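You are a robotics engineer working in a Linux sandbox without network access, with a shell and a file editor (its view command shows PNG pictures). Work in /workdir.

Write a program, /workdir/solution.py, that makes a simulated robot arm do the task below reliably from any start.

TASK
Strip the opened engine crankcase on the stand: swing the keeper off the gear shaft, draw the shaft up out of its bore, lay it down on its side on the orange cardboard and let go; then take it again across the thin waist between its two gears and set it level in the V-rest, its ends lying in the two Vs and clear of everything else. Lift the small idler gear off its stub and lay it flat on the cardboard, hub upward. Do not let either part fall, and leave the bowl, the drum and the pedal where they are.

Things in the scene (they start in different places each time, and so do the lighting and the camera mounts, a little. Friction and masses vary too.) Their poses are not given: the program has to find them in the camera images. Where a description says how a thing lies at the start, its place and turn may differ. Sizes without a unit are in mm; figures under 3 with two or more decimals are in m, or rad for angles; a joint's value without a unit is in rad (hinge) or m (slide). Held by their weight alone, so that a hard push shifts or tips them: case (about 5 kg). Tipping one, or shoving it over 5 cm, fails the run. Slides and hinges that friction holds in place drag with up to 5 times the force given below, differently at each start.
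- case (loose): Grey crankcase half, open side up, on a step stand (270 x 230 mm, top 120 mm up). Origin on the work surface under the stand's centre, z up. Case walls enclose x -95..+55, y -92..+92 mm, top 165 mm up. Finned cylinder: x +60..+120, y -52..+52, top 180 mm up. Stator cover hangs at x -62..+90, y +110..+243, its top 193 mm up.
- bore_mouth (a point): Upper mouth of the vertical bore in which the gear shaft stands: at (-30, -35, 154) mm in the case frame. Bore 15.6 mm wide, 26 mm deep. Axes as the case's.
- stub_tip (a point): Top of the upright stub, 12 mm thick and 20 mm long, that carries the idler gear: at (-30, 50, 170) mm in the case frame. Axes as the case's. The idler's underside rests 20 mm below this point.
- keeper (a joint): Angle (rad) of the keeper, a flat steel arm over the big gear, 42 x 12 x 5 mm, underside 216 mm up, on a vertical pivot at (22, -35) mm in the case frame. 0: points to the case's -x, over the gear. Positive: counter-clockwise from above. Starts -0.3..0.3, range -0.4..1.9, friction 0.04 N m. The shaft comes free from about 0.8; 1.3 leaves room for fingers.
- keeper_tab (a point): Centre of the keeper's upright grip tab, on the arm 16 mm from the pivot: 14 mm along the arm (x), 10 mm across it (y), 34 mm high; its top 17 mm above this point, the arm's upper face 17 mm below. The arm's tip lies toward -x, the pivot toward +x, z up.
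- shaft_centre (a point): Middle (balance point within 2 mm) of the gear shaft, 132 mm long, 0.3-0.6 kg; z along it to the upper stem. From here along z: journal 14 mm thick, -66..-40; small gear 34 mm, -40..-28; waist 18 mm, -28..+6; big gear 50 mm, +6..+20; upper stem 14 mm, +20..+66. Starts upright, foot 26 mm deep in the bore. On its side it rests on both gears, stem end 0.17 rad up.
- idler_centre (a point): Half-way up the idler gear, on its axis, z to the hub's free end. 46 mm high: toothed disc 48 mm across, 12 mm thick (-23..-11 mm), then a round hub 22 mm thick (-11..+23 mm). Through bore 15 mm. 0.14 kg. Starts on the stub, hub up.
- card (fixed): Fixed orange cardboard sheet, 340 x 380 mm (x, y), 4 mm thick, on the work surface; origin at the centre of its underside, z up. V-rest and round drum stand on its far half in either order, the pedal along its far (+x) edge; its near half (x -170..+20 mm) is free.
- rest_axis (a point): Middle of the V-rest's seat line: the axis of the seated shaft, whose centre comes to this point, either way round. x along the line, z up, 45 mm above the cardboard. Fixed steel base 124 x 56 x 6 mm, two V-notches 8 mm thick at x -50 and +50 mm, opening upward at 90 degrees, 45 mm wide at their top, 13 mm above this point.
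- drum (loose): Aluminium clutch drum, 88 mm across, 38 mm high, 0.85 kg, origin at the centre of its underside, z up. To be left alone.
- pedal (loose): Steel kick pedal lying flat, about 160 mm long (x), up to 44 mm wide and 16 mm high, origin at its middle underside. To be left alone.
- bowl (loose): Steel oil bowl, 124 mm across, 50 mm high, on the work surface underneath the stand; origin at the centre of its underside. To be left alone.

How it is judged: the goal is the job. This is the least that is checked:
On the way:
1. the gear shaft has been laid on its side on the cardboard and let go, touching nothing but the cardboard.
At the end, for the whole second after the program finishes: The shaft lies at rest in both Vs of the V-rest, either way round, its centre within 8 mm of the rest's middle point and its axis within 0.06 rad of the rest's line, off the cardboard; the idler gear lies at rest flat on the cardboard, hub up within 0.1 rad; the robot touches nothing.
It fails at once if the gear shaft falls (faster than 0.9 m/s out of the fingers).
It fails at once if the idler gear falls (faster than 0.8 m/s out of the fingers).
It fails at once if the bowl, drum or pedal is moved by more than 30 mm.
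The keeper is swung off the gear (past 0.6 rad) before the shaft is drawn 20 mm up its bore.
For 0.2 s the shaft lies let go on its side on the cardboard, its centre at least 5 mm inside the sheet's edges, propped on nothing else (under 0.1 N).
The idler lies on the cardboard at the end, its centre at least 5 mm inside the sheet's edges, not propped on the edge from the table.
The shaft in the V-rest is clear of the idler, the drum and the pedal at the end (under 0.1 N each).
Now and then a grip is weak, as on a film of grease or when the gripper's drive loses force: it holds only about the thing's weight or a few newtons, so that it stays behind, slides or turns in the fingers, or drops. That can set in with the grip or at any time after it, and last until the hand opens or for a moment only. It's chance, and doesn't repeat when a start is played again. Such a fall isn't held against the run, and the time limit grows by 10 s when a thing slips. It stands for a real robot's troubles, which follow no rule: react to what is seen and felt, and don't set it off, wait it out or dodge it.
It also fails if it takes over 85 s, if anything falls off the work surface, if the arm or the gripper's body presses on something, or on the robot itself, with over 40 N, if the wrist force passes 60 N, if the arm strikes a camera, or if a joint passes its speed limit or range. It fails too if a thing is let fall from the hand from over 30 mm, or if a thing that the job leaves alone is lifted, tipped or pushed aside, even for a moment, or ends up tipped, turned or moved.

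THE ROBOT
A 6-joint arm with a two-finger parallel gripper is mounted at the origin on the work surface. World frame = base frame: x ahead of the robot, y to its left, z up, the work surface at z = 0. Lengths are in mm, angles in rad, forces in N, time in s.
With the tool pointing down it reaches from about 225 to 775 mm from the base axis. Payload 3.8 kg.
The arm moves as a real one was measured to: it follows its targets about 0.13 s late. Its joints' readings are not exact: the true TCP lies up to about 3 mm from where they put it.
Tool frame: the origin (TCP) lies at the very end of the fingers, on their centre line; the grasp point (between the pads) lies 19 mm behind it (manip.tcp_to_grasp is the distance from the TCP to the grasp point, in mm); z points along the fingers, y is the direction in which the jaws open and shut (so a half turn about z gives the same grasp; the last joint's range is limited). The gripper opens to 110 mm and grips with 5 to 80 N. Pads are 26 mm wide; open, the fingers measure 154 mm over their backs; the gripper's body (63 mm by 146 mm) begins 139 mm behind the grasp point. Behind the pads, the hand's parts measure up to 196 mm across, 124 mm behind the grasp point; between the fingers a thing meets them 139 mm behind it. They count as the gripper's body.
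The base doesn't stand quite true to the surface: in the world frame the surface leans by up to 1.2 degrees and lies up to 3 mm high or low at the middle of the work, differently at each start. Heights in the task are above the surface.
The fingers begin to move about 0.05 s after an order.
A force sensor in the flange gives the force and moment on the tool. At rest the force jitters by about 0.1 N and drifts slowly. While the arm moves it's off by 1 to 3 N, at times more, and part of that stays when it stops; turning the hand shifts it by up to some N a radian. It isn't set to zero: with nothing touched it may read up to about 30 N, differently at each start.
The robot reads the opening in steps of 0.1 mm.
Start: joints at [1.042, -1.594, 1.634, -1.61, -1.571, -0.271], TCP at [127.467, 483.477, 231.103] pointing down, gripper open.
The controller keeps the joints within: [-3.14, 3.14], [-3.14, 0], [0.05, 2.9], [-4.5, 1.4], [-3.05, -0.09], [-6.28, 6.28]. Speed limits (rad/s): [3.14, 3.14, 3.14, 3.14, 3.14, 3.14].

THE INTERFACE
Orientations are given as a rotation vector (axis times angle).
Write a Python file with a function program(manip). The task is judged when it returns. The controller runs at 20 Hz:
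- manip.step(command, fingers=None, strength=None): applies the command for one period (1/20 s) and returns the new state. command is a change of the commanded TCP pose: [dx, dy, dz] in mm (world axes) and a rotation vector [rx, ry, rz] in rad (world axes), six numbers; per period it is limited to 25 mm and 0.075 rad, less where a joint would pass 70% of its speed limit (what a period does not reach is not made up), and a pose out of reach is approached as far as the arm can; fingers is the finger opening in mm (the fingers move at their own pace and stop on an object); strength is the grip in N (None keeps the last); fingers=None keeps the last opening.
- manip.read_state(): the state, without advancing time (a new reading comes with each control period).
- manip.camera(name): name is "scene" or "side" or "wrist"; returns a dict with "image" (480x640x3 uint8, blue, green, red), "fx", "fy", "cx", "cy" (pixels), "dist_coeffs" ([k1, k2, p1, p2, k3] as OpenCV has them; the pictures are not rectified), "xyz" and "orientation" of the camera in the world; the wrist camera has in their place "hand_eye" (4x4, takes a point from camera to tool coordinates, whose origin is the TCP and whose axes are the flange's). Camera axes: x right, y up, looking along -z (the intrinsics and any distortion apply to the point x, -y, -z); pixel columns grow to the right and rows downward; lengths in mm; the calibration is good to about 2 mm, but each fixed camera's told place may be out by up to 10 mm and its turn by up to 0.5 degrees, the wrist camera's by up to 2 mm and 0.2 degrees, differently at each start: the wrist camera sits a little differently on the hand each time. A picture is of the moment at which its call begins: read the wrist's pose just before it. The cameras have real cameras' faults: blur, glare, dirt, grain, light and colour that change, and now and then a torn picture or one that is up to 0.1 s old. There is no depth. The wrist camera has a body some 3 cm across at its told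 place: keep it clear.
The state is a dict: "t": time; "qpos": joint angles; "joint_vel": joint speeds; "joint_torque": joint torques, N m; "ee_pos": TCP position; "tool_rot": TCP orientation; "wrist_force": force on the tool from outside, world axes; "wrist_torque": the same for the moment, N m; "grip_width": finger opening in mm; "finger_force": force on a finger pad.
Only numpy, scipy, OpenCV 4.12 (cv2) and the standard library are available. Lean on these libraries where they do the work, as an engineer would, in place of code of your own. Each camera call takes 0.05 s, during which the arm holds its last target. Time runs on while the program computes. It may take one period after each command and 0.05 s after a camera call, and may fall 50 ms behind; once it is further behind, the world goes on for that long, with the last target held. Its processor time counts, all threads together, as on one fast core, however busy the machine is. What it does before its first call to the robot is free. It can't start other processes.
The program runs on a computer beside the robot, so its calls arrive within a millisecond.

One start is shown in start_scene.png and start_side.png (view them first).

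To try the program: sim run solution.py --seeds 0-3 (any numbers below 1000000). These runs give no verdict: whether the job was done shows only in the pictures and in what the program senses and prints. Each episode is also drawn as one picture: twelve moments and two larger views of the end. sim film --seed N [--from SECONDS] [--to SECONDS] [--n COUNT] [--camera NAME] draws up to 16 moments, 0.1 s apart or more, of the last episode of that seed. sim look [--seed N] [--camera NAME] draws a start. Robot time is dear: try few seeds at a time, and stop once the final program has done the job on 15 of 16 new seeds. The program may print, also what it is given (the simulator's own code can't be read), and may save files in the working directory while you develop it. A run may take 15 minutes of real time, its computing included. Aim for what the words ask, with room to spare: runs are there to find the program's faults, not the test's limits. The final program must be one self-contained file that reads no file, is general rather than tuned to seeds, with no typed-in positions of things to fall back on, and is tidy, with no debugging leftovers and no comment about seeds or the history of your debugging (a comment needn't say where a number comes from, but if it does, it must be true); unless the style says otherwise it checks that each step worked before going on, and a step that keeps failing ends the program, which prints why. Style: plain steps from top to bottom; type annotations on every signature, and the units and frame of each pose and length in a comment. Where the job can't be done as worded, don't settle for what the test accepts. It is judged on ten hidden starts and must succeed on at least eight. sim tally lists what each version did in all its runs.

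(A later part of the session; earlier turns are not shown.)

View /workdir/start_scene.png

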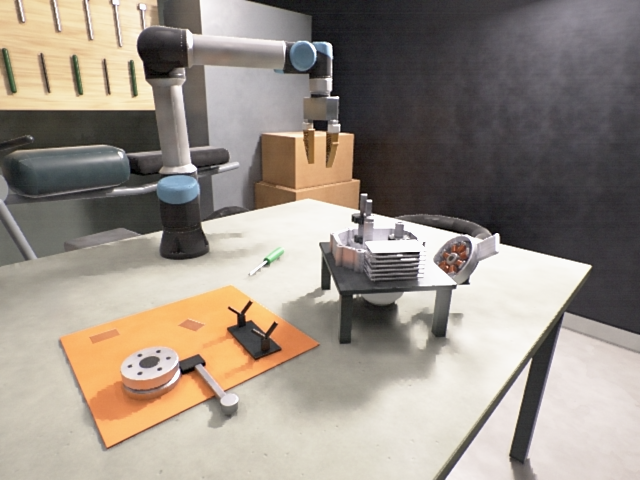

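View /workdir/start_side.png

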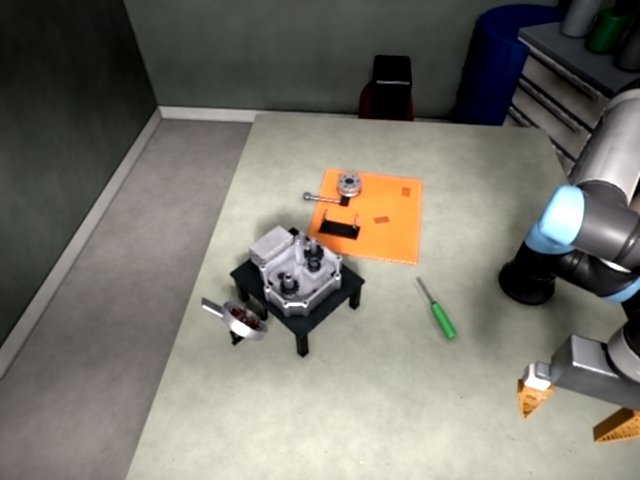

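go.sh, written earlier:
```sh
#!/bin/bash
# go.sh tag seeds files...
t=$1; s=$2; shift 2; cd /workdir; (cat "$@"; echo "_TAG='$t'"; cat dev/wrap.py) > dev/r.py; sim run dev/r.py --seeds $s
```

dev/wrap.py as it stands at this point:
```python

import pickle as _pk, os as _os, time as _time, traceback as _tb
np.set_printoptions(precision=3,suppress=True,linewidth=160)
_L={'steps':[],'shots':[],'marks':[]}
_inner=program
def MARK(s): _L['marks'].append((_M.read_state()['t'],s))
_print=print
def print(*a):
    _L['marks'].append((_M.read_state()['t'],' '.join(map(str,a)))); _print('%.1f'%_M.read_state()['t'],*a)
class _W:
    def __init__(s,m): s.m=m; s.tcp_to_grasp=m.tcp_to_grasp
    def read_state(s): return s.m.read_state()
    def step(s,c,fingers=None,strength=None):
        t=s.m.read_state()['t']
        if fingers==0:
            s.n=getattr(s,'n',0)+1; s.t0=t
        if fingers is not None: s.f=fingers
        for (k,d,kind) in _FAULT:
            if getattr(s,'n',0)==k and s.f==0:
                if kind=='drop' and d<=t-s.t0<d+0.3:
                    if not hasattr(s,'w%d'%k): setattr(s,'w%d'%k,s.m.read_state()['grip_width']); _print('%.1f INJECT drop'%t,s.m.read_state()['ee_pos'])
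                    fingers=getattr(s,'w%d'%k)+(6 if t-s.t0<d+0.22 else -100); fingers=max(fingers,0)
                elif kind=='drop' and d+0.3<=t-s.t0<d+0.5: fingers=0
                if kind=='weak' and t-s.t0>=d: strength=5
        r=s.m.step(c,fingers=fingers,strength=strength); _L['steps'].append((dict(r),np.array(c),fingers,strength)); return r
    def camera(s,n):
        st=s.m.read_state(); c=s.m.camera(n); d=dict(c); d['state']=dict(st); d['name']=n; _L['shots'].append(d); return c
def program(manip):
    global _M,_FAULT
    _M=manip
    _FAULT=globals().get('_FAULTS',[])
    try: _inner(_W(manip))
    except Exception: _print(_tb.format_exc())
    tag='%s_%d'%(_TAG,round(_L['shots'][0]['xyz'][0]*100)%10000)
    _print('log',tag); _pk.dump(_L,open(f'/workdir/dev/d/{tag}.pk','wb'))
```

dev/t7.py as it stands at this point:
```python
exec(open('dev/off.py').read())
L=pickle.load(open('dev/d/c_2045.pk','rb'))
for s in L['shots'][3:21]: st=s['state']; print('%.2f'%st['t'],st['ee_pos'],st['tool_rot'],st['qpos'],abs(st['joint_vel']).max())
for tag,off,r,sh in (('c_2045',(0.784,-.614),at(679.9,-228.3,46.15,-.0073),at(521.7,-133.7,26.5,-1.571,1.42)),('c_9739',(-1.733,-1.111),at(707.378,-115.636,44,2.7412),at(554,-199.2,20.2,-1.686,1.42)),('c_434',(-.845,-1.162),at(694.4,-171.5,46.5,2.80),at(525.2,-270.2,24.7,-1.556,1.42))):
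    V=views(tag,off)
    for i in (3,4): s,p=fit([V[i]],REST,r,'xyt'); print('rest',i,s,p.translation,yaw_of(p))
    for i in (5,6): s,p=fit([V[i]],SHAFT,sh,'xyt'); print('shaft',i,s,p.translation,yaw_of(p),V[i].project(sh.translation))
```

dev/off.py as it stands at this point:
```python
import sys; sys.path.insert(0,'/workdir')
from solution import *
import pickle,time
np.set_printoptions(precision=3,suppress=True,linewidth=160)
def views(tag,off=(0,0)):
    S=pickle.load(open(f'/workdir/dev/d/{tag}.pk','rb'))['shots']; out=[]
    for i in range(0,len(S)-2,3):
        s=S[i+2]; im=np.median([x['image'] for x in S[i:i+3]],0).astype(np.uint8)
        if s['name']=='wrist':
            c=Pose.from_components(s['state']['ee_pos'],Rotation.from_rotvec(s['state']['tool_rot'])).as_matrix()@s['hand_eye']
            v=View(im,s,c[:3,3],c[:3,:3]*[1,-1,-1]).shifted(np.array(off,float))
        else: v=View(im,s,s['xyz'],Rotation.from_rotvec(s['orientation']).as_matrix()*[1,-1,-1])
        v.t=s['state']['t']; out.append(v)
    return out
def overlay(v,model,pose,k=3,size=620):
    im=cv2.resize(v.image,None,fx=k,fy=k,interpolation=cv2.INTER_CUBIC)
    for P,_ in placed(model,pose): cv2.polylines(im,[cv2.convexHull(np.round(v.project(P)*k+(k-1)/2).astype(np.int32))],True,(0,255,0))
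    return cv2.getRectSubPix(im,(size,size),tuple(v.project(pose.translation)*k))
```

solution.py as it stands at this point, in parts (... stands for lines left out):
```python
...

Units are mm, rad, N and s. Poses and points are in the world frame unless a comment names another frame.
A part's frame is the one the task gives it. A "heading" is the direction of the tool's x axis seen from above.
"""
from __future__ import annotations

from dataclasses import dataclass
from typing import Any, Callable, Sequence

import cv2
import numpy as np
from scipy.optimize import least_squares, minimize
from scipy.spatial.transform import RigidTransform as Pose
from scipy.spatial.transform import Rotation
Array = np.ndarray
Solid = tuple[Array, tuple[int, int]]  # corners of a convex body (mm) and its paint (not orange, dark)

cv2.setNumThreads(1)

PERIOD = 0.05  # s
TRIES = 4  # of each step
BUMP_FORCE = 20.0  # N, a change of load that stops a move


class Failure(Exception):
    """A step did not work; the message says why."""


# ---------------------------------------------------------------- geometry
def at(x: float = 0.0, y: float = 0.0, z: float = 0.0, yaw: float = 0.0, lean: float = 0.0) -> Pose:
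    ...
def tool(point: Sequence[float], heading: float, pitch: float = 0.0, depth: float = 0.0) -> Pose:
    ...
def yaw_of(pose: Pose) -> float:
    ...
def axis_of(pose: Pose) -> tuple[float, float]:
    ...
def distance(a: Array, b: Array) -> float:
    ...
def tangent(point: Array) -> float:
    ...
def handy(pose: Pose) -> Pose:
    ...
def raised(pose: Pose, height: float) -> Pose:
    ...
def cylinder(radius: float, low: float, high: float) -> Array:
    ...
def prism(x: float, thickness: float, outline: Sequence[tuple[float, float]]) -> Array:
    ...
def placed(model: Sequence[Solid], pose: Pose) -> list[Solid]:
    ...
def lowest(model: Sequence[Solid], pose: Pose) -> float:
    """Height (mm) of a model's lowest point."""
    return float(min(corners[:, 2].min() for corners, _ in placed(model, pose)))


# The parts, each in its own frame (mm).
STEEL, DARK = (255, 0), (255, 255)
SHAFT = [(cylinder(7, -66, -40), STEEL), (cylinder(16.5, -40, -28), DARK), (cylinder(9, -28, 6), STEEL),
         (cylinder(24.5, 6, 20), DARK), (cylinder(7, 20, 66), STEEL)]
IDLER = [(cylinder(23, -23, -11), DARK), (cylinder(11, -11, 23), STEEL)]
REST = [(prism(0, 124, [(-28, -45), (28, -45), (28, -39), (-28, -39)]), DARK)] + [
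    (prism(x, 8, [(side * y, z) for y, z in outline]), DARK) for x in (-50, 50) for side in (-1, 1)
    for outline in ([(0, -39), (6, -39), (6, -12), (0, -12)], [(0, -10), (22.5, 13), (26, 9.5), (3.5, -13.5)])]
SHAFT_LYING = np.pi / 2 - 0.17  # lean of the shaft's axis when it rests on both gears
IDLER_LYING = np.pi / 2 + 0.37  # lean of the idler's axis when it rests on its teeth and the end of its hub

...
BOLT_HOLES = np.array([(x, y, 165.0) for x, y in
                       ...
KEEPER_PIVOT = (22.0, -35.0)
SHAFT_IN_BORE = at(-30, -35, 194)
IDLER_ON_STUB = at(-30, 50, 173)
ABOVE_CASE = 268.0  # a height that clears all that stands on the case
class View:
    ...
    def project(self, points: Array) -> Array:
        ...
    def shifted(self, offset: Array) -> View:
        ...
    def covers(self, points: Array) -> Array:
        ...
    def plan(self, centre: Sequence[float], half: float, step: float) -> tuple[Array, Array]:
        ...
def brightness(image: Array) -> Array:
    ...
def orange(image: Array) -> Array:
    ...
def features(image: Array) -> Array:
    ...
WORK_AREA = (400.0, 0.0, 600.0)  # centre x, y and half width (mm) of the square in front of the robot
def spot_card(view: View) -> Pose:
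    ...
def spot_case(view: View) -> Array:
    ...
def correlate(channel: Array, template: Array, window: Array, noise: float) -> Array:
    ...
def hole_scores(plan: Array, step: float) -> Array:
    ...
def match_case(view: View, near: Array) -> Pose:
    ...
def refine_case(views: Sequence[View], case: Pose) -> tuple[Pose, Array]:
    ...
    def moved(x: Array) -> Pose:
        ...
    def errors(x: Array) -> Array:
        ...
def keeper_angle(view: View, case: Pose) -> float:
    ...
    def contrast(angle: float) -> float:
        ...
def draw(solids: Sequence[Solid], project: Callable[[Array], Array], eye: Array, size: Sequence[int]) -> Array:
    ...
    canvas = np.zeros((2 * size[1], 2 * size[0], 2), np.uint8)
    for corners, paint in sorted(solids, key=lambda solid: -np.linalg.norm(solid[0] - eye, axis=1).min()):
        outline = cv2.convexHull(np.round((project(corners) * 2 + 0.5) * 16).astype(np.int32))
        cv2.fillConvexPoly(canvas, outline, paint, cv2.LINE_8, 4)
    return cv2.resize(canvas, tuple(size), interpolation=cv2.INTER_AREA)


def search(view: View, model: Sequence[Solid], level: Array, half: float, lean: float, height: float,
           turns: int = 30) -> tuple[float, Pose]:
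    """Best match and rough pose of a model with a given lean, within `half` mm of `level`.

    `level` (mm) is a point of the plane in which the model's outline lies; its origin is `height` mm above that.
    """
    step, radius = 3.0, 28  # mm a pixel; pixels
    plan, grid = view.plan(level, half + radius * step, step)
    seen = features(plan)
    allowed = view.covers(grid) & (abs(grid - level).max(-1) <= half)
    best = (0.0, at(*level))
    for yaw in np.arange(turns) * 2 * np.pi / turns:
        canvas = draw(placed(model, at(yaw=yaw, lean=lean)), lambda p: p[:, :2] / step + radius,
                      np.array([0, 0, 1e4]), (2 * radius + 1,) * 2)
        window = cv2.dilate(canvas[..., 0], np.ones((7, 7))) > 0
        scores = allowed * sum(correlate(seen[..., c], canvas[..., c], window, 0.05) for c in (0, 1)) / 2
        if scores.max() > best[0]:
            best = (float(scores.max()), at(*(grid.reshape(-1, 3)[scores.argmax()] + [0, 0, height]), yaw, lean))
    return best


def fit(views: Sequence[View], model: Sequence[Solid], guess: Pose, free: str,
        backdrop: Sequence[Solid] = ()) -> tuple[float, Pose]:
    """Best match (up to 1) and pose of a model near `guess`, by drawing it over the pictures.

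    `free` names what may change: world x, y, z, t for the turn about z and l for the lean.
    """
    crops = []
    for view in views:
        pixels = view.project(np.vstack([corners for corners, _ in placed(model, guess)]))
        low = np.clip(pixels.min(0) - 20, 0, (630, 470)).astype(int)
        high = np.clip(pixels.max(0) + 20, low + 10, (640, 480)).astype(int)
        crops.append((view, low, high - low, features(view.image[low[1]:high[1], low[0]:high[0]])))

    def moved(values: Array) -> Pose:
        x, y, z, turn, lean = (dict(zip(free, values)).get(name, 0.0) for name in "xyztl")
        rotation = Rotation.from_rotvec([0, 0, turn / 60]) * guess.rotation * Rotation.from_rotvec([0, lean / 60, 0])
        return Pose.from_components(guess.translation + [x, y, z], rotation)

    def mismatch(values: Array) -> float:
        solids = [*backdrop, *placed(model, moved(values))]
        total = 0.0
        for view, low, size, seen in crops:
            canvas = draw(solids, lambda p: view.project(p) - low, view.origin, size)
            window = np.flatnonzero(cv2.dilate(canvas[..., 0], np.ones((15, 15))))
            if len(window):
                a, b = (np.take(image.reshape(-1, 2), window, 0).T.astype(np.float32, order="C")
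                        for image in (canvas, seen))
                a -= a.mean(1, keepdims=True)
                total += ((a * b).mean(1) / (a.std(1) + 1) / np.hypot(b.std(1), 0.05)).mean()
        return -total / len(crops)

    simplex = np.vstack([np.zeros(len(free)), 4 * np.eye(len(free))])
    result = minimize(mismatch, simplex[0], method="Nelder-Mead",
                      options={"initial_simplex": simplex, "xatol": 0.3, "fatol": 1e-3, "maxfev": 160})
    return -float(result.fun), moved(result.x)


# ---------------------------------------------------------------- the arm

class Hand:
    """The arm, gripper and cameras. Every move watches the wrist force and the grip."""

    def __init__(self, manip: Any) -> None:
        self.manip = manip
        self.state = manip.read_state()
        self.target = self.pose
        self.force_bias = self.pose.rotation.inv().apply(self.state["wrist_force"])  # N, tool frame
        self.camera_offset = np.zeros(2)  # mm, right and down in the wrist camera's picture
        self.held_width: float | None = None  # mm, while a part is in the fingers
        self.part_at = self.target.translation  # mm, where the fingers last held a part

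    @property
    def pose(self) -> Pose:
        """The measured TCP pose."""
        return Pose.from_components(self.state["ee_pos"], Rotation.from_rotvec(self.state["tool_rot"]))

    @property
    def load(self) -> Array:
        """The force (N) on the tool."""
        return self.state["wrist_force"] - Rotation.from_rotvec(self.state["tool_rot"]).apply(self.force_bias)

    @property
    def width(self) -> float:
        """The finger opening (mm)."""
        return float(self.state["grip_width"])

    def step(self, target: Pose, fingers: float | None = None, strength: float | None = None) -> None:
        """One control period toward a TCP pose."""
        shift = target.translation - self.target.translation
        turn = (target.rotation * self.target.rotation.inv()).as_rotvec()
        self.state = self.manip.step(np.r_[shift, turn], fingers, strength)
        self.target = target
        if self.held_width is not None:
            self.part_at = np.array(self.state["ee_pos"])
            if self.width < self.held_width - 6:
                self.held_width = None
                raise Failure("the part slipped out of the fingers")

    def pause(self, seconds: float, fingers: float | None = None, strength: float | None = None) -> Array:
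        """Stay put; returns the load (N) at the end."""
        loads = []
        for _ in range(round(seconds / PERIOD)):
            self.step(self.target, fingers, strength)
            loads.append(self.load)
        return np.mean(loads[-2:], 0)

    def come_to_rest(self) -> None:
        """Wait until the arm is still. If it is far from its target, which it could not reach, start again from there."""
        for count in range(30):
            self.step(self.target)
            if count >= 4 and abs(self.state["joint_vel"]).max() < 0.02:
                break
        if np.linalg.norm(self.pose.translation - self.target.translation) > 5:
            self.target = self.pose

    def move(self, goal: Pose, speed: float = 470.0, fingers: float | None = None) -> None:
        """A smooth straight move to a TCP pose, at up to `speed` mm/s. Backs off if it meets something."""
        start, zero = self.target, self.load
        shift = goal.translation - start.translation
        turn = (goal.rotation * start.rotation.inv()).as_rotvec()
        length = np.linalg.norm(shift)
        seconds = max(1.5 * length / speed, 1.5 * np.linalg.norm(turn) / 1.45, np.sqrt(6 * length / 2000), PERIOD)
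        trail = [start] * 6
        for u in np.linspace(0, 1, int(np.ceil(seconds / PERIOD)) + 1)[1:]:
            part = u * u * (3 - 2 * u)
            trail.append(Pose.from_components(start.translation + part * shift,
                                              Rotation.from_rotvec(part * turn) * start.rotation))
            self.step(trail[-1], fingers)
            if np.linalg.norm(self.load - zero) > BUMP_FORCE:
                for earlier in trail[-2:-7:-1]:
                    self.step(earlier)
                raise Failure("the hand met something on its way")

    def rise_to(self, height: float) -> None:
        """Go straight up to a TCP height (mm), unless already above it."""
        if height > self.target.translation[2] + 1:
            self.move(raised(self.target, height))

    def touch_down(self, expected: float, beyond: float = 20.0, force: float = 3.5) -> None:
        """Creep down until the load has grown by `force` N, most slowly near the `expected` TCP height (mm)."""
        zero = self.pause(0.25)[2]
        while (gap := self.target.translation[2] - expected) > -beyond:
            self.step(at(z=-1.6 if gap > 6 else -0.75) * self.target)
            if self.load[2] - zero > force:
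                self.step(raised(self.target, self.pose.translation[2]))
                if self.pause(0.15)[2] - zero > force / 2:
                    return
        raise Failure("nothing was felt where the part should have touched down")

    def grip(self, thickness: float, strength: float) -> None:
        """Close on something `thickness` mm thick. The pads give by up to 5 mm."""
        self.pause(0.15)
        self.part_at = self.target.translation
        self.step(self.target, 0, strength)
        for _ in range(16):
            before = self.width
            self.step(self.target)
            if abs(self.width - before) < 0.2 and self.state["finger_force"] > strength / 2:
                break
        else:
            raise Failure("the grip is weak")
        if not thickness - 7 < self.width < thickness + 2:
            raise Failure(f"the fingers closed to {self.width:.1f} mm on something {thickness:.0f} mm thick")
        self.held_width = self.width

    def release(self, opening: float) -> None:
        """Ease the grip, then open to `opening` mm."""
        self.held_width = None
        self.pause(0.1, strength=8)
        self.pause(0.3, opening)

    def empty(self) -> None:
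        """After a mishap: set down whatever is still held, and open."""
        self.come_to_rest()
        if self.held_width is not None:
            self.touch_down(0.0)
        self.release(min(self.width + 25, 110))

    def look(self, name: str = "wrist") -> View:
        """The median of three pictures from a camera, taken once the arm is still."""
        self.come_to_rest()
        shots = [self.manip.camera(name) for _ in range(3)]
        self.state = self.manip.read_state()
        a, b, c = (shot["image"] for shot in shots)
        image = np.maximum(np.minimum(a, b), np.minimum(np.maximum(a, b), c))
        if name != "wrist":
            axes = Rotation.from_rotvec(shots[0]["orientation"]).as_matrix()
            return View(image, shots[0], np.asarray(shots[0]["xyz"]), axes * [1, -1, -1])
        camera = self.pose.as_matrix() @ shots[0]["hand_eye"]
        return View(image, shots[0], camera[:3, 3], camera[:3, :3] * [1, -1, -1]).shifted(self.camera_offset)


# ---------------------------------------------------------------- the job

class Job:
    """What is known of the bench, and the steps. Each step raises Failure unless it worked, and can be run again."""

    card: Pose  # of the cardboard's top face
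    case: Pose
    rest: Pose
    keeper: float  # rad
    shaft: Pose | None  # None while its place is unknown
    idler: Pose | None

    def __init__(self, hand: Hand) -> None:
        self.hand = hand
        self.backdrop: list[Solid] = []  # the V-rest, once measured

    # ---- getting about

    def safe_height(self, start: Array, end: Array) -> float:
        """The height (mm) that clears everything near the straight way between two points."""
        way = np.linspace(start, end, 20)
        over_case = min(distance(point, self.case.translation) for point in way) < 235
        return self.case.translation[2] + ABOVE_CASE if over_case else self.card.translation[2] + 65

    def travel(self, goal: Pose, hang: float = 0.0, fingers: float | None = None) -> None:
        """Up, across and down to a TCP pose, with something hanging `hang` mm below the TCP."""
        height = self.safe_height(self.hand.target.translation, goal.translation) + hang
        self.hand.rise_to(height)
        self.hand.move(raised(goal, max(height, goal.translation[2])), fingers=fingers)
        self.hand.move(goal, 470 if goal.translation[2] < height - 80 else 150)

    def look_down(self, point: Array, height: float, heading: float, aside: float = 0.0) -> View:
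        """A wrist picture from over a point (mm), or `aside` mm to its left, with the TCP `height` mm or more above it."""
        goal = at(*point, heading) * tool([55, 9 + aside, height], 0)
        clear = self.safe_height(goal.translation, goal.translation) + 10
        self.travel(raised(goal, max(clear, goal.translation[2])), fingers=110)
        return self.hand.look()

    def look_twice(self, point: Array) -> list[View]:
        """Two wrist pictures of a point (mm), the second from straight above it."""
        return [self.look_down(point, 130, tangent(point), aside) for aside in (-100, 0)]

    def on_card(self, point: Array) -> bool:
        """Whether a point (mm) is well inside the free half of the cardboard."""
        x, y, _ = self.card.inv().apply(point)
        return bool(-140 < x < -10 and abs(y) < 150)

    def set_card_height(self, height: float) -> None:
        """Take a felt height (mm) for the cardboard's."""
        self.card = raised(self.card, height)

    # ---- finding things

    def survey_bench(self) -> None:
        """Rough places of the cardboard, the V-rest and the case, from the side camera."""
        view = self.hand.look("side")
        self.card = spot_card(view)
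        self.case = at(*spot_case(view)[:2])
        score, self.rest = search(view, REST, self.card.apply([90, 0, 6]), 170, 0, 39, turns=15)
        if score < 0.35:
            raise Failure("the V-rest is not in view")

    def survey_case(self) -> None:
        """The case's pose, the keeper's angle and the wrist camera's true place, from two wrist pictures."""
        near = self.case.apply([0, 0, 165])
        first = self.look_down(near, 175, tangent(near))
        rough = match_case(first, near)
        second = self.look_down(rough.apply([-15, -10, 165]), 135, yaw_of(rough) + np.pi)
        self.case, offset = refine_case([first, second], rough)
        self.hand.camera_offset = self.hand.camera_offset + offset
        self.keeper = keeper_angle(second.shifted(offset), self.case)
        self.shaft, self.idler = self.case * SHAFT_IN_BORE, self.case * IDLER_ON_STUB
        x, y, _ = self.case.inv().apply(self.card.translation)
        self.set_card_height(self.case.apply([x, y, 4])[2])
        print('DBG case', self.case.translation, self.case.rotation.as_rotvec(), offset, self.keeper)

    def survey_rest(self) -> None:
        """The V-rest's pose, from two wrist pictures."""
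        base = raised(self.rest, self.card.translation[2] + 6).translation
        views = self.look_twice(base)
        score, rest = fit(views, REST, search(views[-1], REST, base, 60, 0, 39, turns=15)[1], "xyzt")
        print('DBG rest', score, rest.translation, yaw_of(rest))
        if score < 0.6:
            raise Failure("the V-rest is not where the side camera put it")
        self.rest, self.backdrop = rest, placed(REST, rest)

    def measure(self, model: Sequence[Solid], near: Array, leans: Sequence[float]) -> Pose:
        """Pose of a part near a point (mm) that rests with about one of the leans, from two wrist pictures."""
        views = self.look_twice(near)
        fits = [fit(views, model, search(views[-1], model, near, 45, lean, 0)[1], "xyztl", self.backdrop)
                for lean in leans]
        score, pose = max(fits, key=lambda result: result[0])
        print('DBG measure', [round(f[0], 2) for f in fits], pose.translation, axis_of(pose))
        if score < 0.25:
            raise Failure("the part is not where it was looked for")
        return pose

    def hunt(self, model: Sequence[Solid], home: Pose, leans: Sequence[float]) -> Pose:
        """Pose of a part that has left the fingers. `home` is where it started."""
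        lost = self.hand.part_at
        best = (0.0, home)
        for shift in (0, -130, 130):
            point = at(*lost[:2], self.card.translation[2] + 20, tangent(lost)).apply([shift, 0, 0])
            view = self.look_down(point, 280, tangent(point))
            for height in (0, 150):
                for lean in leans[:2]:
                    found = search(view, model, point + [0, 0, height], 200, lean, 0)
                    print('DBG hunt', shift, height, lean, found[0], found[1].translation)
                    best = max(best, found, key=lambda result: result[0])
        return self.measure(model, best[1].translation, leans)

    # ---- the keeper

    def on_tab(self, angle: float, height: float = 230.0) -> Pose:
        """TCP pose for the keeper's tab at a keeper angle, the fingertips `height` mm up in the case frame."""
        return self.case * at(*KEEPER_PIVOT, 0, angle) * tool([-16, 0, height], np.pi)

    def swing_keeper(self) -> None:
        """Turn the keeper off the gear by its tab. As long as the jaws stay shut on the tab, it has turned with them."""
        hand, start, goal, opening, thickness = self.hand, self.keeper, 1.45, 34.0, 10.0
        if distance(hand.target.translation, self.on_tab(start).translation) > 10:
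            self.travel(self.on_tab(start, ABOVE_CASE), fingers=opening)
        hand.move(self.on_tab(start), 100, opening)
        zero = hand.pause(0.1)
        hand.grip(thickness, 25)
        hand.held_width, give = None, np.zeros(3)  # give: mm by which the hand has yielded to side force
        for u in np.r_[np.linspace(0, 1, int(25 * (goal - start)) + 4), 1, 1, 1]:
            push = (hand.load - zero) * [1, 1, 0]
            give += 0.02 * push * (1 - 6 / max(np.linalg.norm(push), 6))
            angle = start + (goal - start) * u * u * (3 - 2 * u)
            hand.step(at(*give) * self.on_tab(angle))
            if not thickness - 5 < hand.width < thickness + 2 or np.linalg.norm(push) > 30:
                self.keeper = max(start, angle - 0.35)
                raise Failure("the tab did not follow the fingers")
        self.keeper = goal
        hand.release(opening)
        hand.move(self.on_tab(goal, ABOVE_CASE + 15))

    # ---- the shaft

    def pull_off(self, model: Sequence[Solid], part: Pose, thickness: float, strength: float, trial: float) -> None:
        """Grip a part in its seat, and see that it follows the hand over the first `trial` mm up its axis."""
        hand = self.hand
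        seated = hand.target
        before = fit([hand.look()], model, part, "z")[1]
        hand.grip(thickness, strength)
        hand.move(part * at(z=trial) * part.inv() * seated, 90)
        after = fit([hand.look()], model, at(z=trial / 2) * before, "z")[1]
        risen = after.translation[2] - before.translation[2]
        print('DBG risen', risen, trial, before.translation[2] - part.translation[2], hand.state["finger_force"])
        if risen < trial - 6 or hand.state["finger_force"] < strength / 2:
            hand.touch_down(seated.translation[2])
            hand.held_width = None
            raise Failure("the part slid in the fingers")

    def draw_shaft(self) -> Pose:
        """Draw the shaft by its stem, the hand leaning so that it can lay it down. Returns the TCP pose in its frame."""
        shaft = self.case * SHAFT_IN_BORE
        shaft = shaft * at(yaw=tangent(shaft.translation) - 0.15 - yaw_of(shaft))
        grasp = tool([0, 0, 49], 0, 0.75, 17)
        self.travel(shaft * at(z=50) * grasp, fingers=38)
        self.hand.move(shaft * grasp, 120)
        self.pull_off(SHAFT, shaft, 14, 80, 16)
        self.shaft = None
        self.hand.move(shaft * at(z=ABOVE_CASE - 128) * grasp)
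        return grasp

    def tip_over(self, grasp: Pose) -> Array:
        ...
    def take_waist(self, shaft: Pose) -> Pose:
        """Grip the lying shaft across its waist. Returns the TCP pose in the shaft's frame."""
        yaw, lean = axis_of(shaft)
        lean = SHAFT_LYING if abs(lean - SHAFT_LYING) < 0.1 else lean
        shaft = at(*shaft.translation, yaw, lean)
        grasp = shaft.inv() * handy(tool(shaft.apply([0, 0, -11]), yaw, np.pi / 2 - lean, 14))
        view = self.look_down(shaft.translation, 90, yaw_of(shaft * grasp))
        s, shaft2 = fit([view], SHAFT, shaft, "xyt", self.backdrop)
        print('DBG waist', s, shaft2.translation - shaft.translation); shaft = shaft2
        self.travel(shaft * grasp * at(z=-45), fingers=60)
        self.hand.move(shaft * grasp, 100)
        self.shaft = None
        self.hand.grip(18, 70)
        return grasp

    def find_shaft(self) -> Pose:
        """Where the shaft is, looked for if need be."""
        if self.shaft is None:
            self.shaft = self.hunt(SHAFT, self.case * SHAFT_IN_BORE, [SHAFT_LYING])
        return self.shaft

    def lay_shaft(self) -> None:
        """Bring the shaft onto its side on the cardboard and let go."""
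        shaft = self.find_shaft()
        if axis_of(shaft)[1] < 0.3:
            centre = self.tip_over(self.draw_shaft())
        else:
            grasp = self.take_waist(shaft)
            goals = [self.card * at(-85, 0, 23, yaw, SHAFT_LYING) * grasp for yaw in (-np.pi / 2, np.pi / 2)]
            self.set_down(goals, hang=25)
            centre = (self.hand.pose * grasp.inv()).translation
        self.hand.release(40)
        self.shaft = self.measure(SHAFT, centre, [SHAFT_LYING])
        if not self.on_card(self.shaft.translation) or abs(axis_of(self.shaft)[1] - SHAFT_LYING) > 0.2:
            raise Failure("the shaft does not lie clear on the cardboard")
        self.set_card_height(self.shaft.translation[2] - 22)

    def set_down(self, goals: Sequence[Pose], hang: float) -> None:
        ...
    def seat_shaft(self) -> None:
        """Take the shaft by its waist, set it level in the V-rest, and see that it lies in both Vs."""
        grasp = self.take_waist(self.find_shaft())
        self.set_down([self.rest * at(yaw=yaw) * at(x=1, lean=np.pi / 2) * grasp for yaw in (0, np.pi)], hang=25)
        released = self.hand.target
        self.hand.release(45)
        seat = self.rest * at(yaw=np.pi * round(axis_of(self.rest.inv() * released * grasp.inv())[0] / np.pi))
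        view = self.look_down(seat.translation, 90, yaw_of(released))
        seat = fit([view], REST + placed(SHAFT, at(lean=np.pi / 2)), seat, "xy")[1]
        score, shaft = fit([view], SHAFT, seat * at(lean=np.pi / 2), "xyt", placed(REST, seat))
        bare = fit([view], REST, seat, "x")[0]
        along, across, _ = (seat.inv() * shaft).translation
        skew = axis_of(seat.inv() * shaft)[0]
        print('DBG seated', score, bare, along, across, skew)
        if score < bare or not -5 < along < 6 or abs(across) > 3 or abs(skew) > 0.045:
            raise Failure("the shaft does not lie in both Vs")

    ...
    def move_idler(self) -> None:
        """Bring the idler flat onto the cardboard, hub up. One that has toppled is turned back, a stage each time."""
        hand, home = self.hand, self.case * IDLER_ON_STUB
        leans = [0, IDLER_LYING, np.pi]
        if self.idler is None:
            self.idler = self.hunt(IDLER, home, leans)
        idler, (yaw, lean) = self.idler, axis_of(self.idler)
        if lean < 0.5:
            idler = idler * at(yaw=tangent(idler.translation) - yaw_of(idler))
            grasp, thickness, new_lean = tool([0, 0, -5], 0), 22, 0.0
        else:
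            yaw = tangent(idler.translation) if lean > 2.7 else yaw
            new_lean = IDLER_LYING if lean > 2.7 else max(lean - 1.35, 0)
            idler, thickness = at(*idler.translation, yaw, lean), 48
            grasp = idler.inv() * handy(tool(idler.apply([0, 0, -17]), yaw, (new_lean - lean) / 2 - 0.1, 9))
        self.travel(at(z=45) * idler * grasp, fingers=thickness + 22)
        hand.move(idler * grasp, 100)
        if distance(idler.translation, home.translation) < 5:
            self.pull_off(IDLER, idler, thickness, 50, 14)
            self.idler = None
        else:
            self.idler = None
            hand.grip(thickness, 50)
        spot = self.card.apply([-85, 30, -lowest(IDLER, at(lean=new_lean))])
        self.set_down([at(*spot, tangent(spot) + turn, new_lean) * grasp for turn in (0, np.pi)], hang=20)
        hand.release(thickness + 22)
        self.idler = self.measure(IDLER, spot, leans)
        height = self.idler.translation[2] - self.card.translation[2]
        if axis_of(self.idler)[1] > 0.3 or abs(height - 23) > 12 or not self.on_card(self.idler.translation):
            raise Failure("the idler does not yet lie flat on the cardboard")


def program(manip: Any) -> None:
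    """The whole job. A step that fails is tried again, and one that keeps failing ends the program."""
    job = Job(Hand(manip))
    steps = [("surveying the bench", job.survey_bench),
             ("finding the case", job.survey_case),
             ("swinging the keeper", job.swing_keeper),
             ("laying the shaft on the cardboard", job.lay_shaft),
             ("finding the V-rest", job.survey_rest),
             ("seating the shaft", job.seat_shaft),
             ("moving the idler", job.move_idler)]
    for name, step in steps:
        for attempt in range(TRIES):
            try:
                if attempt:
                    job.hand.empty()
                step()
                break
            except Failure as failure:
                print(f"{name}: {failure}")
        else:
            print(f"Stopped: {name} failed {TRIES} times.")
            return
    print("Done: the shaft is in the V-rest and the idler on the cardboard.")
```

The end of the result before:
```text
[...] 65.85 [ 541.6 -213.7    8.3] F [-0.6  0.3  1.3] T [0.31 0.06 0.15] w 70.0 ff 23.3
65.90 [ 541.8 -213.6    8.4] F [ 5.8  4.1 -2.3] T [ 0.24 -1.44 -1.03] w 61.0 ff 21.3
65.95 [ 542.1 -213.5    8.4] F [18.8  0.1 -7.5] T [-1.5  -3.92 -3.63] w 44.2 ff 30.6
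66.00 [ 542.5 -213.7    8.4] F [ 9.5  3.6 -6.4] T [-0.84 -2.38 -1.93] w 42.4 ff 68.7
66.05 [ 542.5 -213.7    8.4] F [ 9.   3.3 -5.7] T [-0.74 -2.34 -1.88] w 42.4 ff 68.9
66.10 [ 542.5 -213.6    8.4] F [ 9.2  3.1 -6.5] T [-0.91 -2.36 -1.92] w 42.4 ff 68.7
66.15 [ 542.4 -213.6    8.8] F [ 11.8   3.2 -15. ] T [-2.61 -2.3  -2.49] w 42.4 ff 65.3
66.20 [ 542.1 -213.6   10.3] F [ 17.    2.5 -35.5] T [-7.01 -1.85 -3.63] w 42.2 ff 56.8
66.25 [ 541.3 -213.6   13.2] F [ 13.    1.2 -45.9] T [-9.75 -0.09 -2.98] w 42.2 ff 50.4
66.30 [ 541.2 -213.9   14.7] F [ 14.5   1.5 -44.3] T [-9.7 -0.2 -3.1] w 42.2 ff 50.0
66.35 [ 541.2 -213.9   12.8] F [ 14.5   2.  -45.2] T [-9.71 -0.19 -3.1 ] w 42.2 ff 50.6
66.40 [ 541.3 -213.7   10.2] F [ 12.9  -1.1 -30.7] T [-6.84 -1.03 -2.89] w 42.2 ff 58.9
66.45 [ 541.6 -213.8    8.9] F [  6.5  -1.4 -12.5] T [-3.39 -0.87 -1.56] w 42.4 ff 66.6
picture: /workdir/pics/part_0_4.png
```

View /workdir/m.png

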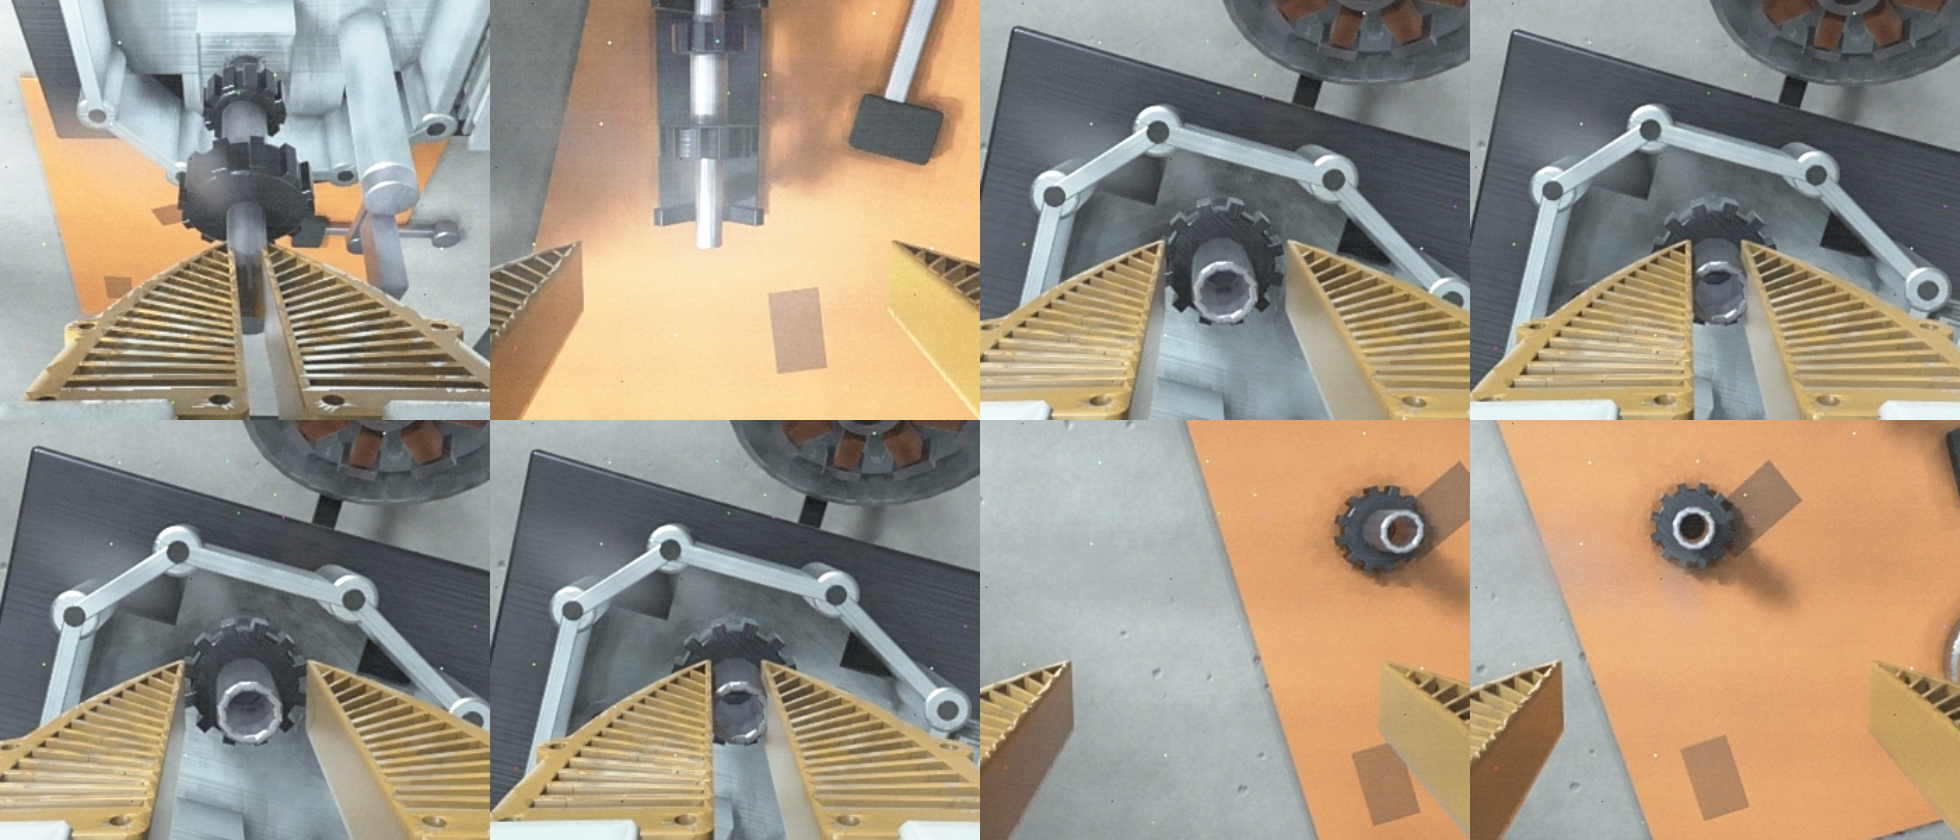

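```bash
cd /workdir; rm dev/d/d_3121.pk dev/d/d_7495.pk; cat > dev/ed.py <<'E'
def sub(s,a,b):
    assert s.count(a)==1,(s.count(a),a); return s.replace(a,b)
def cut(s,a,b,new):
    i=s.index(a); j=s.index(b,i); return s[:i]+new+s[j:]
E
python3 - <<'E'
exec(open('dev/ed.py').read())
s=open('solution.py').read()
s=sub(s,"IDLER = [(cylinder(23, -23, -11), DARK), (cylinder(11, -11, 23), STEEL)]","IDLER = [(cylinder(23, -23, -11), DARK), (cylinder(11, -11, 23), STEEL), (cylinder(7, 22, 23), DARK)]")
s=cut(s,"def draw(","def search(",'''def draw(layers: Sequence[Sequence[Solid]], project: Callable[[Array], Array], eye: Array,
         size: Sequence[int]) -> Array:
    """Paint layers of solids, in each the nearest to `eye` (mm) last, on a canvas of `size` (width, height)."""
    canvas = np.zeros((2 * size[1], 2 * size[0], 2), np.uint8)
    for solids in layers:
        for corners, paint in sorted(solids, key=lambda solid: -np.linalg.norm(solid[0].mean(0) - eye)):
            outline = cv2.convexHull(np.round((project(corners) * 2 + 0.5) * 16).astype(np.int32))
            cv2.fillConvexPoly(canvas, outline, paint, cv2.LINE_8, 4)
    return cv2.resize(canvas, tuple(size), interpolation=cv2.INTER_AREA)


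''')
s=sub(s,"draw(placed(model, at(yaw=yaw, lean=lean)),","draw([placed(model, at(yaw=yaw, lean=lean))],")
s=sub(s,'''lean: float, height: float,
           turns: int = 30)''','''lean: float = 0.0,
           height: float = 0.0)''')
s=sub(s,"    for yaw in np.arange(turns) * 2 * np.pi / turns:\n","    for yaw in np.linspace(0, 2 * np.pi, 30, endpoint=False):\n")
s=s.replace(", 170, 0, 39, turns=15)",", 170, height=39)").replace(", 60, 0, 39, turns=15)",", 60, height=39)")
s=cut(s,"def fit(","# ---------------------------------------------------------------- the arm",'''def fit(views: Sequence[View], model: Sequence[Solid], guess: Pose, free: str,
        backdrop: Sequence[Solid] = ()) -> tuple[float, Pose]:
    """Best match (up to 1) and pose of a model near `guess`, by drawing it over the pictures.

    `free` names what may change: world x, y, z, t for the turn about z and l for the lean.
    The match is 0 if the backdrop alone explains the pictures better.
    """
    crops = []
    for view in views:
        pixels = view.project(np.vstack([corners for corners, _ in placed(model, guess)]))
        low = np.clip(pixels.min(0) - 20, 0, (630, 470)).astype(int)
        high = np.clip(pixels.max(0) + 20, low + 10, (640, 480)).astype(int)
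        crops.append((view, low, high - low, features(view.image[low[1]:high[1], low[0]:high[0]])))

    def moved(values: Array) -> Pose:
        x, y, z, turn, lean = (dict(zip(free, values)).get(name, 0.0) for name in "xyztl")
        rotation = Rotation.from_rotvec([0, 0, turn / 60]) * guess.rotation * Rotation.from_rotvec([0, lean / 60, 0])
        return Pose.from_components(guess.translation + [x, y, z], rotation)

    def match(values: Array, shown: bool = True) -> float:
        solids = placed(model, moved(values))
        total = 0.0
        for view, low, size, seen in crops:
            camera = (lambda p: view.project(p) - low, view.origin, size)
            canvas = draw([solids], *camera)
            window = np.flatnonzero(cv2.dilate(canvas[..., 0], np.ones((15, 15))))
            if backdrop:
                canvas = draw([backdrop, solids if shown else []], *camera)
            if len(window):
                a, b = (np.take(image.reshape(-1, 2), window, 0).T.astype(np.float32, order="C")
                        for image in (canvas, seen))
                a -= a.mean(1, keepdims=True)
                total += ((a * b).mean(1) / (a.std(1) + 1) / np.hypot(b.std(1), 0.05)).mean()
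        return float(total / len(crops))

    if backdrop and min(distance(corners[0], guess.translation) for corners, _ in backdrop) > 100:
        backdrop = ()
    simplex = np.vstack([np.zeros(len(free)), 4 * np.eye(len(free))])
    result = minimize(lambda values: -match(values), simplex[0], method="Nelder-Mead",
                      options={"initial_simplex": simplex, "xatol": 0.3, "fatol": 1e-3, "maxfev": 160})
    if backdrop and match(result.x, shown=False) > -result.fun:
        return 0.0, guess
    return -float(result.fun), moved(result.x)


def newcomer(before: View, after: View, centre: Array) -> Array | None:
    """Where something dark has turned up, as a point (mm) at the height of `centre`, in two views from one place."""
    (old, _), (new, grid) = (view.plan(centre, 520, 2.5) for view in (before, after))
    old, new = (cv2.GaussianBlur(features(plan), (0, 0), 1) for plan in (old, new))
    drift = cv2.resize(new - old, None, fx=0.05, fy=0.05, interpolation=cv2.INTER_AREA)
    drift = cv2.resize(cv2.medianBlur(drift[..., [0, 1, 1]], 5)[..., :2], new.shape[:2])
    change = np.clip(new - drift - cv2.dilate(old, np.ones((5, 5))) - 0.1, 0, 0.5).sum(2) * after.covers(grid)
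    amount = cv2.GaussianBlur(change.astype(np.float32), (0, 0), 10)
    print('DBG newcomer', amount.max(), grid.reshape(-1, 3)[amount.argmax()])
    return grid.reshape(-1, 3)[amount.argmax()] if amount.max() > 0.015 else None


def slide_between(before: View, after: View, model: Sequence[Solid], part: Pose) -> int:
    """Pixels by which a gripped part, at `part` in the first wrist picture, has shifted along the gap of the fingers."""
    rows = before.project(np.vstack([corners for corners, _ in placed(model, part)]))[:, 1]
    top, bottom, column = int(rows.min()) + 5, int(rows.max()) - 5, int(before.project(part.translation)[0])
    patch = brightness(before.image[top:bottom, column - 7:column + 7])
    strip = brightness(after.image[top - 30:bottom + 30, column - 10:column + 10])
    return int(cv2.matchTemplate(strip, patch, cv2.TM_CCOEFF_NORMED).max(1).argmax()) - 30


''')
s=sub(s,"if self.width < self.held_width - 6:","if self.width < 0.4 * self.held_width:")
s=sub(s,"thickness - 7 < self.width < thickness + 2","max(thickness - 10, 3) < self.width < thickness + 2")
s=sub(s,"The pads give by up to 5 mm.","The pads give by up to 8 mm.")
s=sub(s,"if not thickness - 5 < hand.width < thickness + 2 or","if not 3 < hand.width < thickness + 2 or")
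s=sub(s,"BUMP_FORCE = 20.0  # N, a change of load that stops a move\n","")
s=cut(s,"    def move(self, goal","    def rise_to",'''    def move(self, goal: Pose, speed: float = 470.0, fingers: float | None = None, limit: float = 20.0) -> None:
        """A smooth straight move to a TCP pose at up to `speed` mm/s. Backs off if the load changes by `limit` N."""
        start, zero = self.target, self.load
        shift = goal.translation - start.translation
        turn = (goal.rotation * start.rotation.inv()).as_rotvec()
        length = np.linalg.norm(shift)
        seconds = max(1.5 * length / speed, 1.5 * np.linalg.norm(turn) / 1.45, np.sqrt(6 * length / 2000), PERIOD)
        for u in np.linspace(0, 1, int(np.ceil(seconds / PERIOD)) + 1)[1:]:
            part = u * u * (3 - 2 * u)
            self.step(Pose.from_components(start.translation + part * shift,
                                           Rotation.from_rotvec(part * turn) * start.rotation), fingers)
            if np.linalg.norm(self.load - zero) > limit:
                back = self.pose.translation - 4 * shift / max(length, 4) - self.target.translation
                count = int(np.linalg.norm(back) / 24) + 1
                for _ in range(count):
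                    self.step(at(*back / count) * self.target)
                raise Failure("the hand met something on its way")

    def edge_to(self, goal: Pose, fingers: float | None = None) -> None:
        """A slow move among things, stopped by a light touch."""
        self.pause(0.15, fingers)
        self.move(goal, 70, limit=9)

''')
s=cut(s,"    def measure(self","    # ---- the keeper",'''    def overview(self) -> View:
        """A wrist picture from high up, of the whole way from the case to the cardboard."""
        start, end = self.case.translation, self.card.apply([-85, 0, 0])
        heading = float(np.arctan2(*(end - start)[1::-1])) - np.pi / 2
        return self.look_down(at(*(0.53 * start + 0.47 * end), heading).apply([-15, 0, 0]), 430, heading)

    def take_overview(self) -> None:
        """Keep a picture of the bench, against which a part that gets dropped will show."""
        self.tidy_bench = self.overview()

    def over_stand(self, point: Array) -> bool:
        """Whether a point (mm) is above the stand."""
        return bool((abs(self.case.inv().apply(point)[:2]) < (135, 115)).all())

    def measure(self, model: Sequence[Solid], near: Array, leans: Sequence[float], free: str,
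                seats: Sequence[Pose] = ()) -> Pose:
        """Pose of a part near a point (mm), from two wrist pictures.

        It rests with one of the leans or in one of the seats. The best of these is refined as `free` allows.
        """
        floors = self.case.translation[2] + np.array([125, 150]) if self.over_stand(near) else [self.card.translation[2]]
        near = np.r_[near[:2], floors[-1] + 22]
        views = self.look_twice(near)
        guesses = [seat for seat in seats if distance(seat.translation, near) < 70]
        for floor, lean in product(floors, leans):
            level = np.r_[near[:2], floor - lowest(model, at(lean=lean))]
            guesses.append(search(views[-1], model, level, 45, lean)[1])
        fits = [fit(views, model, guess, "xyt", self.backdrop) for guess in guesses]
        score, pose = fit(views, model, max(fits, key=lambda result: result[0])[1], free, self.backdrop)
        print('DBG measure', [round(f[0], 2) for f in fits], score, pose.translation, axis_of(pose))
        if score < 0.25:
            raise Failure("the part is not where it was looked for")
        return pose

    def hunt(self) -> Array:
        """Rough place (mm) of a part that has left the fingers. If nothing new shows, it stayed where it was held."""
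        view = self.overview()
        point = newcomer(self.tidy_bench, view, np.r_[view.origin[:2], self.card.translation[2] + 20])
        if point is None:
            return self.hand.part_at
        part = (self.case.translation[2] + 165 - point[2]) / (view.origin[2] - point[2])
        on_rim = point + part * (view.origin - point)
        return on_rim if self.over_stand(on_rim) else point

''')
s=sub(s,"from typing import","from itertools import product\nfrom typing import")
s=sub(s,"    keeper: float  # rad\n","    keeper: float  # rad\n    tidy_bench: View\n")
s=sub(s,"        hand.move(self.on_tab(start), 100, opening)\n","        hand.edge_to(self.on_tab(start), opening)\n")
s=sub(s,"self.travel(self.on_tab(start, ABOVE_CASE), fingers=opening)","self.travel(self.on_tab(start, ABOVE_CASE - 5), fingers=opening)")
s=cut(s,"    def pull_off","    def draw_shaft",'''    def pull_off(self, model: Sequence[Solid], part: Pose, thickness: float, strength: float) -> None:
        """Grip a part in its seat, and see that it follows the hand over the first 15 mm up its axis."""
        hand, seated = self.hand, self.hand.target
        hand.grip(thickness, strength)
        before = hand.look()
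        hand.move(part * at(z=15) * part.inv() * seated, 60, limit=25)
        slide = slide_between(before, hand.look(), model, part)
        print('DBG slide', slide, hand.width, hand.state["finger_force"])
        if abs(slide) > 4 or hand.state["finger_force"] < strength / 2:
            hand.touch_down(seated.translation[2])
            hand.held_width = None
            raise Failure("the part slid in the fingers")

''')
s=sub(s,'''        self.travel(shaft * at(z=50) * grasp, fingers=38)
        self.hand.move(shaft * grasp, 120)
        self.pull_off(SHAFT, shaft, 14, 80, 16)''','''        self.travel(shaft * at(z=42) * grasp, fingers=38)
        self.hand.edge_to(shaft * grasp)
        self.pull_off(SHAFT, shaft, 14, 80)''')
s=sub(s,'''z=-45), fingers=60)
        self.hand.move(shaft * grasp, 100)''','''z=-45), fingers=60)
        self.hand.edge_to(shaft * grasp)''')
s=sub(s,'''            self.shaft = self.hunt(SHAFT, self.case * SHAFT_IN_BORE, [SHAFT_LYING])
''','''            seats = [self.rest * at(yaw=yaw, lean=np.pi / 2) for yaw in (0, np.pi) if self.backdrop]
            self.shaft = self.measure(SHAFT, self.hunt(), [SHAFT_LYING], "xyztl", [self.case * SHAFT_IN_BORE, *seats])
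''')
s=sub(s,"self.measure(SHAFT, centre, [SHAFT_LYING])",'self.measure(SHAFT, centre, [SHAFT_LYING], "xyztl")')
s=sub(s,'''        bare = fit([view], REST, seat, "x")[0]\n''','')
s=sub(s,"score, bare, along","score, along"); s=sub(s,"if score < bare or","if score < 0.4 or")
s=sub(s,"self.hunt(IDLER, home, leans)",'self.measure(IDLER, self.hunt(), leans, "xyzt", [home])')
s=sub(s,"        hand.move(idler * grasp, 100)","        hand.edge_to(idler * grasp)")
s=sub(s,"self.pull_off(IDLER, idler, thickness, 50, 14)","self.pull_off(IDLER, idler, thickness, 50)")
s=sub(s,"self.measure(IDLER, spot, leans)",'self.measure(IDLER, spot, leans, "xyzt")')
s=sub(s,'''             ("swinging the keeper"''','''             ("looking over the bench", job.take_overview),
             ("swinging the keeper"''')
s=sub(s,'''             ("moving the idler"''','''             ("looking over the bench", job.take_overview),
             ("moving the idler"''')
open('solution.py','w').write(s)
w=open('dev/wrap.py').read()
w=sub(w,"_L['shots'].append(d); return c","s.k=getattr(s,'k',0)+1\n        if s.k%3==0: _L['shots'].append(d)\n        return c")
open('dev/wrap.py','w').write(w)
o=open('dev/off.py').read()
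o=sub(o,'''    for i in range(0,len(S)-2,3):
        s=S[i+2]; im=np.median([x['image'] for x in S[i:i+3]],0).astype(np.uint8)''','''    for s in (S[::3] if tag[0] in 'cd' else S):
        im=s['image']''')
open('dev/off.py','w').write(o)
E
cat > dev/t8.py <<'E'
exec(open('dev/off.py').read())
for tag,i,p,off in (('d_1701',15,(537,-217,4.4),(-1.1,0)),('c_434',8,(528,-225,4),(-.85,-1.16)),('c_2045',8,(521,-89,4),(.8,-.6)),('c_9739',8,(558,-154,0),(-1.7,-1.1))):
    V=views(tag,off)[i:i+2]
    for lean in (0,IDLER_LYING,np.pi):
        t=time.time(); g=search(V[1],IDLER,np.r_[p[:2],p[2]-lowest(IDLER,at(lean=lean))],45,lean); s,q=fit(V,IDLER,g[1],'xyt'); s2,q2=fit(V,IDLER,q,'xyzt'); print(tag,'%.2f %.2f %.2f %.2f'%(lean,g[0],s,s2),q2.translation,time.time()-t)
E
python3 dev/t8.py; dev/go.sh e 4-5 solution.py
```

```text
d_1701 0.00 0.83 0.72 0.72 [ 540.352 -215.44    28.144] 0.2119154930114746
d_1701 1.94 0.66 0.47 0.47 [ 533.306 -222.542   28.161] 0.21145868301391602
d_1701 3.14 0.80 0.61 0.70 [ 540.457 -215.661   -1.182] 0.21630358695983887
c_434 0.00 0.81 0.73 0.73 [ 528.782 -225.404   24.135] 0.19933605194091797
c_434 1.94 0.65 0.57 0.58 [ 538.073 -224.445   20.345] 0.28259801864624023
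c_434 3.14 0.78 0.55 0.71 [ 528.808 -226.154   -9.203] 0.23336124420166016
c_2045 0.00 0.85 0.72 0.73 [521.496 -88.966  27.572] 0.19454479217529297
c_2045 1.94 0.70 0.64 0.64 [529.609 -91.152  22.362] 0.20070099830627441
c_2045 3.14 0.83 0.63 0.73 [519.602 -89.045  -2.967] 0.2122938632965088
c_9739 0.00 0.85 0.73 0.73 [ 558.722 -154.154   23.   ] 0.19286775588989258
c_9739 1.94 0.66 0.57 0.57 [ 567.177 -149.873   18.573] 0.23872900009155273
c_9739 3.14 0.83 0.59 0.74 [ 558.327 -154.382   -8.183] 0.20940947532653809
seed 4: ran (55.87 s, 1.77 s of it while the program computed)
  peaks (forces smoothed over 0.04 s; joint_speed as a share of its limit): {'wrist_N': 18.41, 'joint_speed': 0.47}
  printed:
    6.5 DBG case [636.594 167.582   0.176] [-0.004  0.006 -0.404] [-0.941  0.442] 0.0800000000000004
    16.8 DBG slide 0 10.125 79.98636228963733
    23.4 DBG floor 7.632847294096479 5.611623687895199 0.0
    26.7 DBG measure [0.73] 0.7376203536987305 [ 463.319 -235.102   28.505] (-1.664626653362229, 1.430111636134077)
    28.9 DBG rest 0.8379895687103271 [ 621.679 -332.584   49.607] 3.0308795232841534
    30.1 DBG waist 0.725933849811554 [-0.231  1.348  0.   ]
    36.6 DBG down [0.245 0.953 0.16 ]
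    38.5 DBG seated 0.782982587814331 0.4693075338482231 -0.420250043252679 -0.0030909381500359174
    46.5 DBG slide 0 18.625 49.97828539693728
    51.0 DBG down [ 0.37  -0.277  1.161]
    54.6 DBG measure [0.7, 0.59, 0.59] 0.7035329341888428 [ 469.46  -189.102   29.678] (0.0, 0.0)
    54.6 Done: the shaft is in the V-rest and the idler on the cardboard.
    log e_3121
seed 5: ran (55.98 s, 1.83 s of it while the program computed)
  peaks (forces smoothed over 0.04 s; joint_speed as a share of its limit): {'wrist_N': 13.39, 'joint_speed': 0.47}
  printed:
    6.4 DBG case [627.141 195.348   1.815] [ 0.011 -0.001 -0.407] [-0.716  2.234] -0.09999999999999976
    16.9 DBG slide 0 10.0 79.94787400122732
    23.8 DBG floor 0.6837111814493113 2.0198932981990674 0.0
    27.1 DBG measure [0.73] 0.7417936325073242 [ 534.731 -180.748   19.545] (-1.6883076667875712, 1.4715110613361944)
    29.5 DBG rest 0.8584131002426147 [707.846 -85.599  43.782] 2.8049590985977915
    30.8 DBG waist 0.7406872510910034 [0.04  1.715 0.   ]
    37.4 DBG down [0.046 0.424 1.892]
    39.3 DBG seated 0.8002818822860718 -0.537025060965334 -0.010575533535984505 0.009119405037288924
    46.8 DBG slide 0 16.625 49.99857654376001
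    51.1 DBG down [ 0.292 -0.196  2.377]
    54.7 DBG measure [0.74, 0.6, 0.63] 0.7430232167243958 [ 541.138 -135.549   22.513] (0.0, 0.0)
    54.7 Done: the shaft is in the V-rest and the idler on the cardboard.
    log e_8488
seed 4 drawn, picture: /workdir/pics/film_17_4.png
seed 5 drawn, picture: /workdir/pics/film_17_5.png
2 run
```

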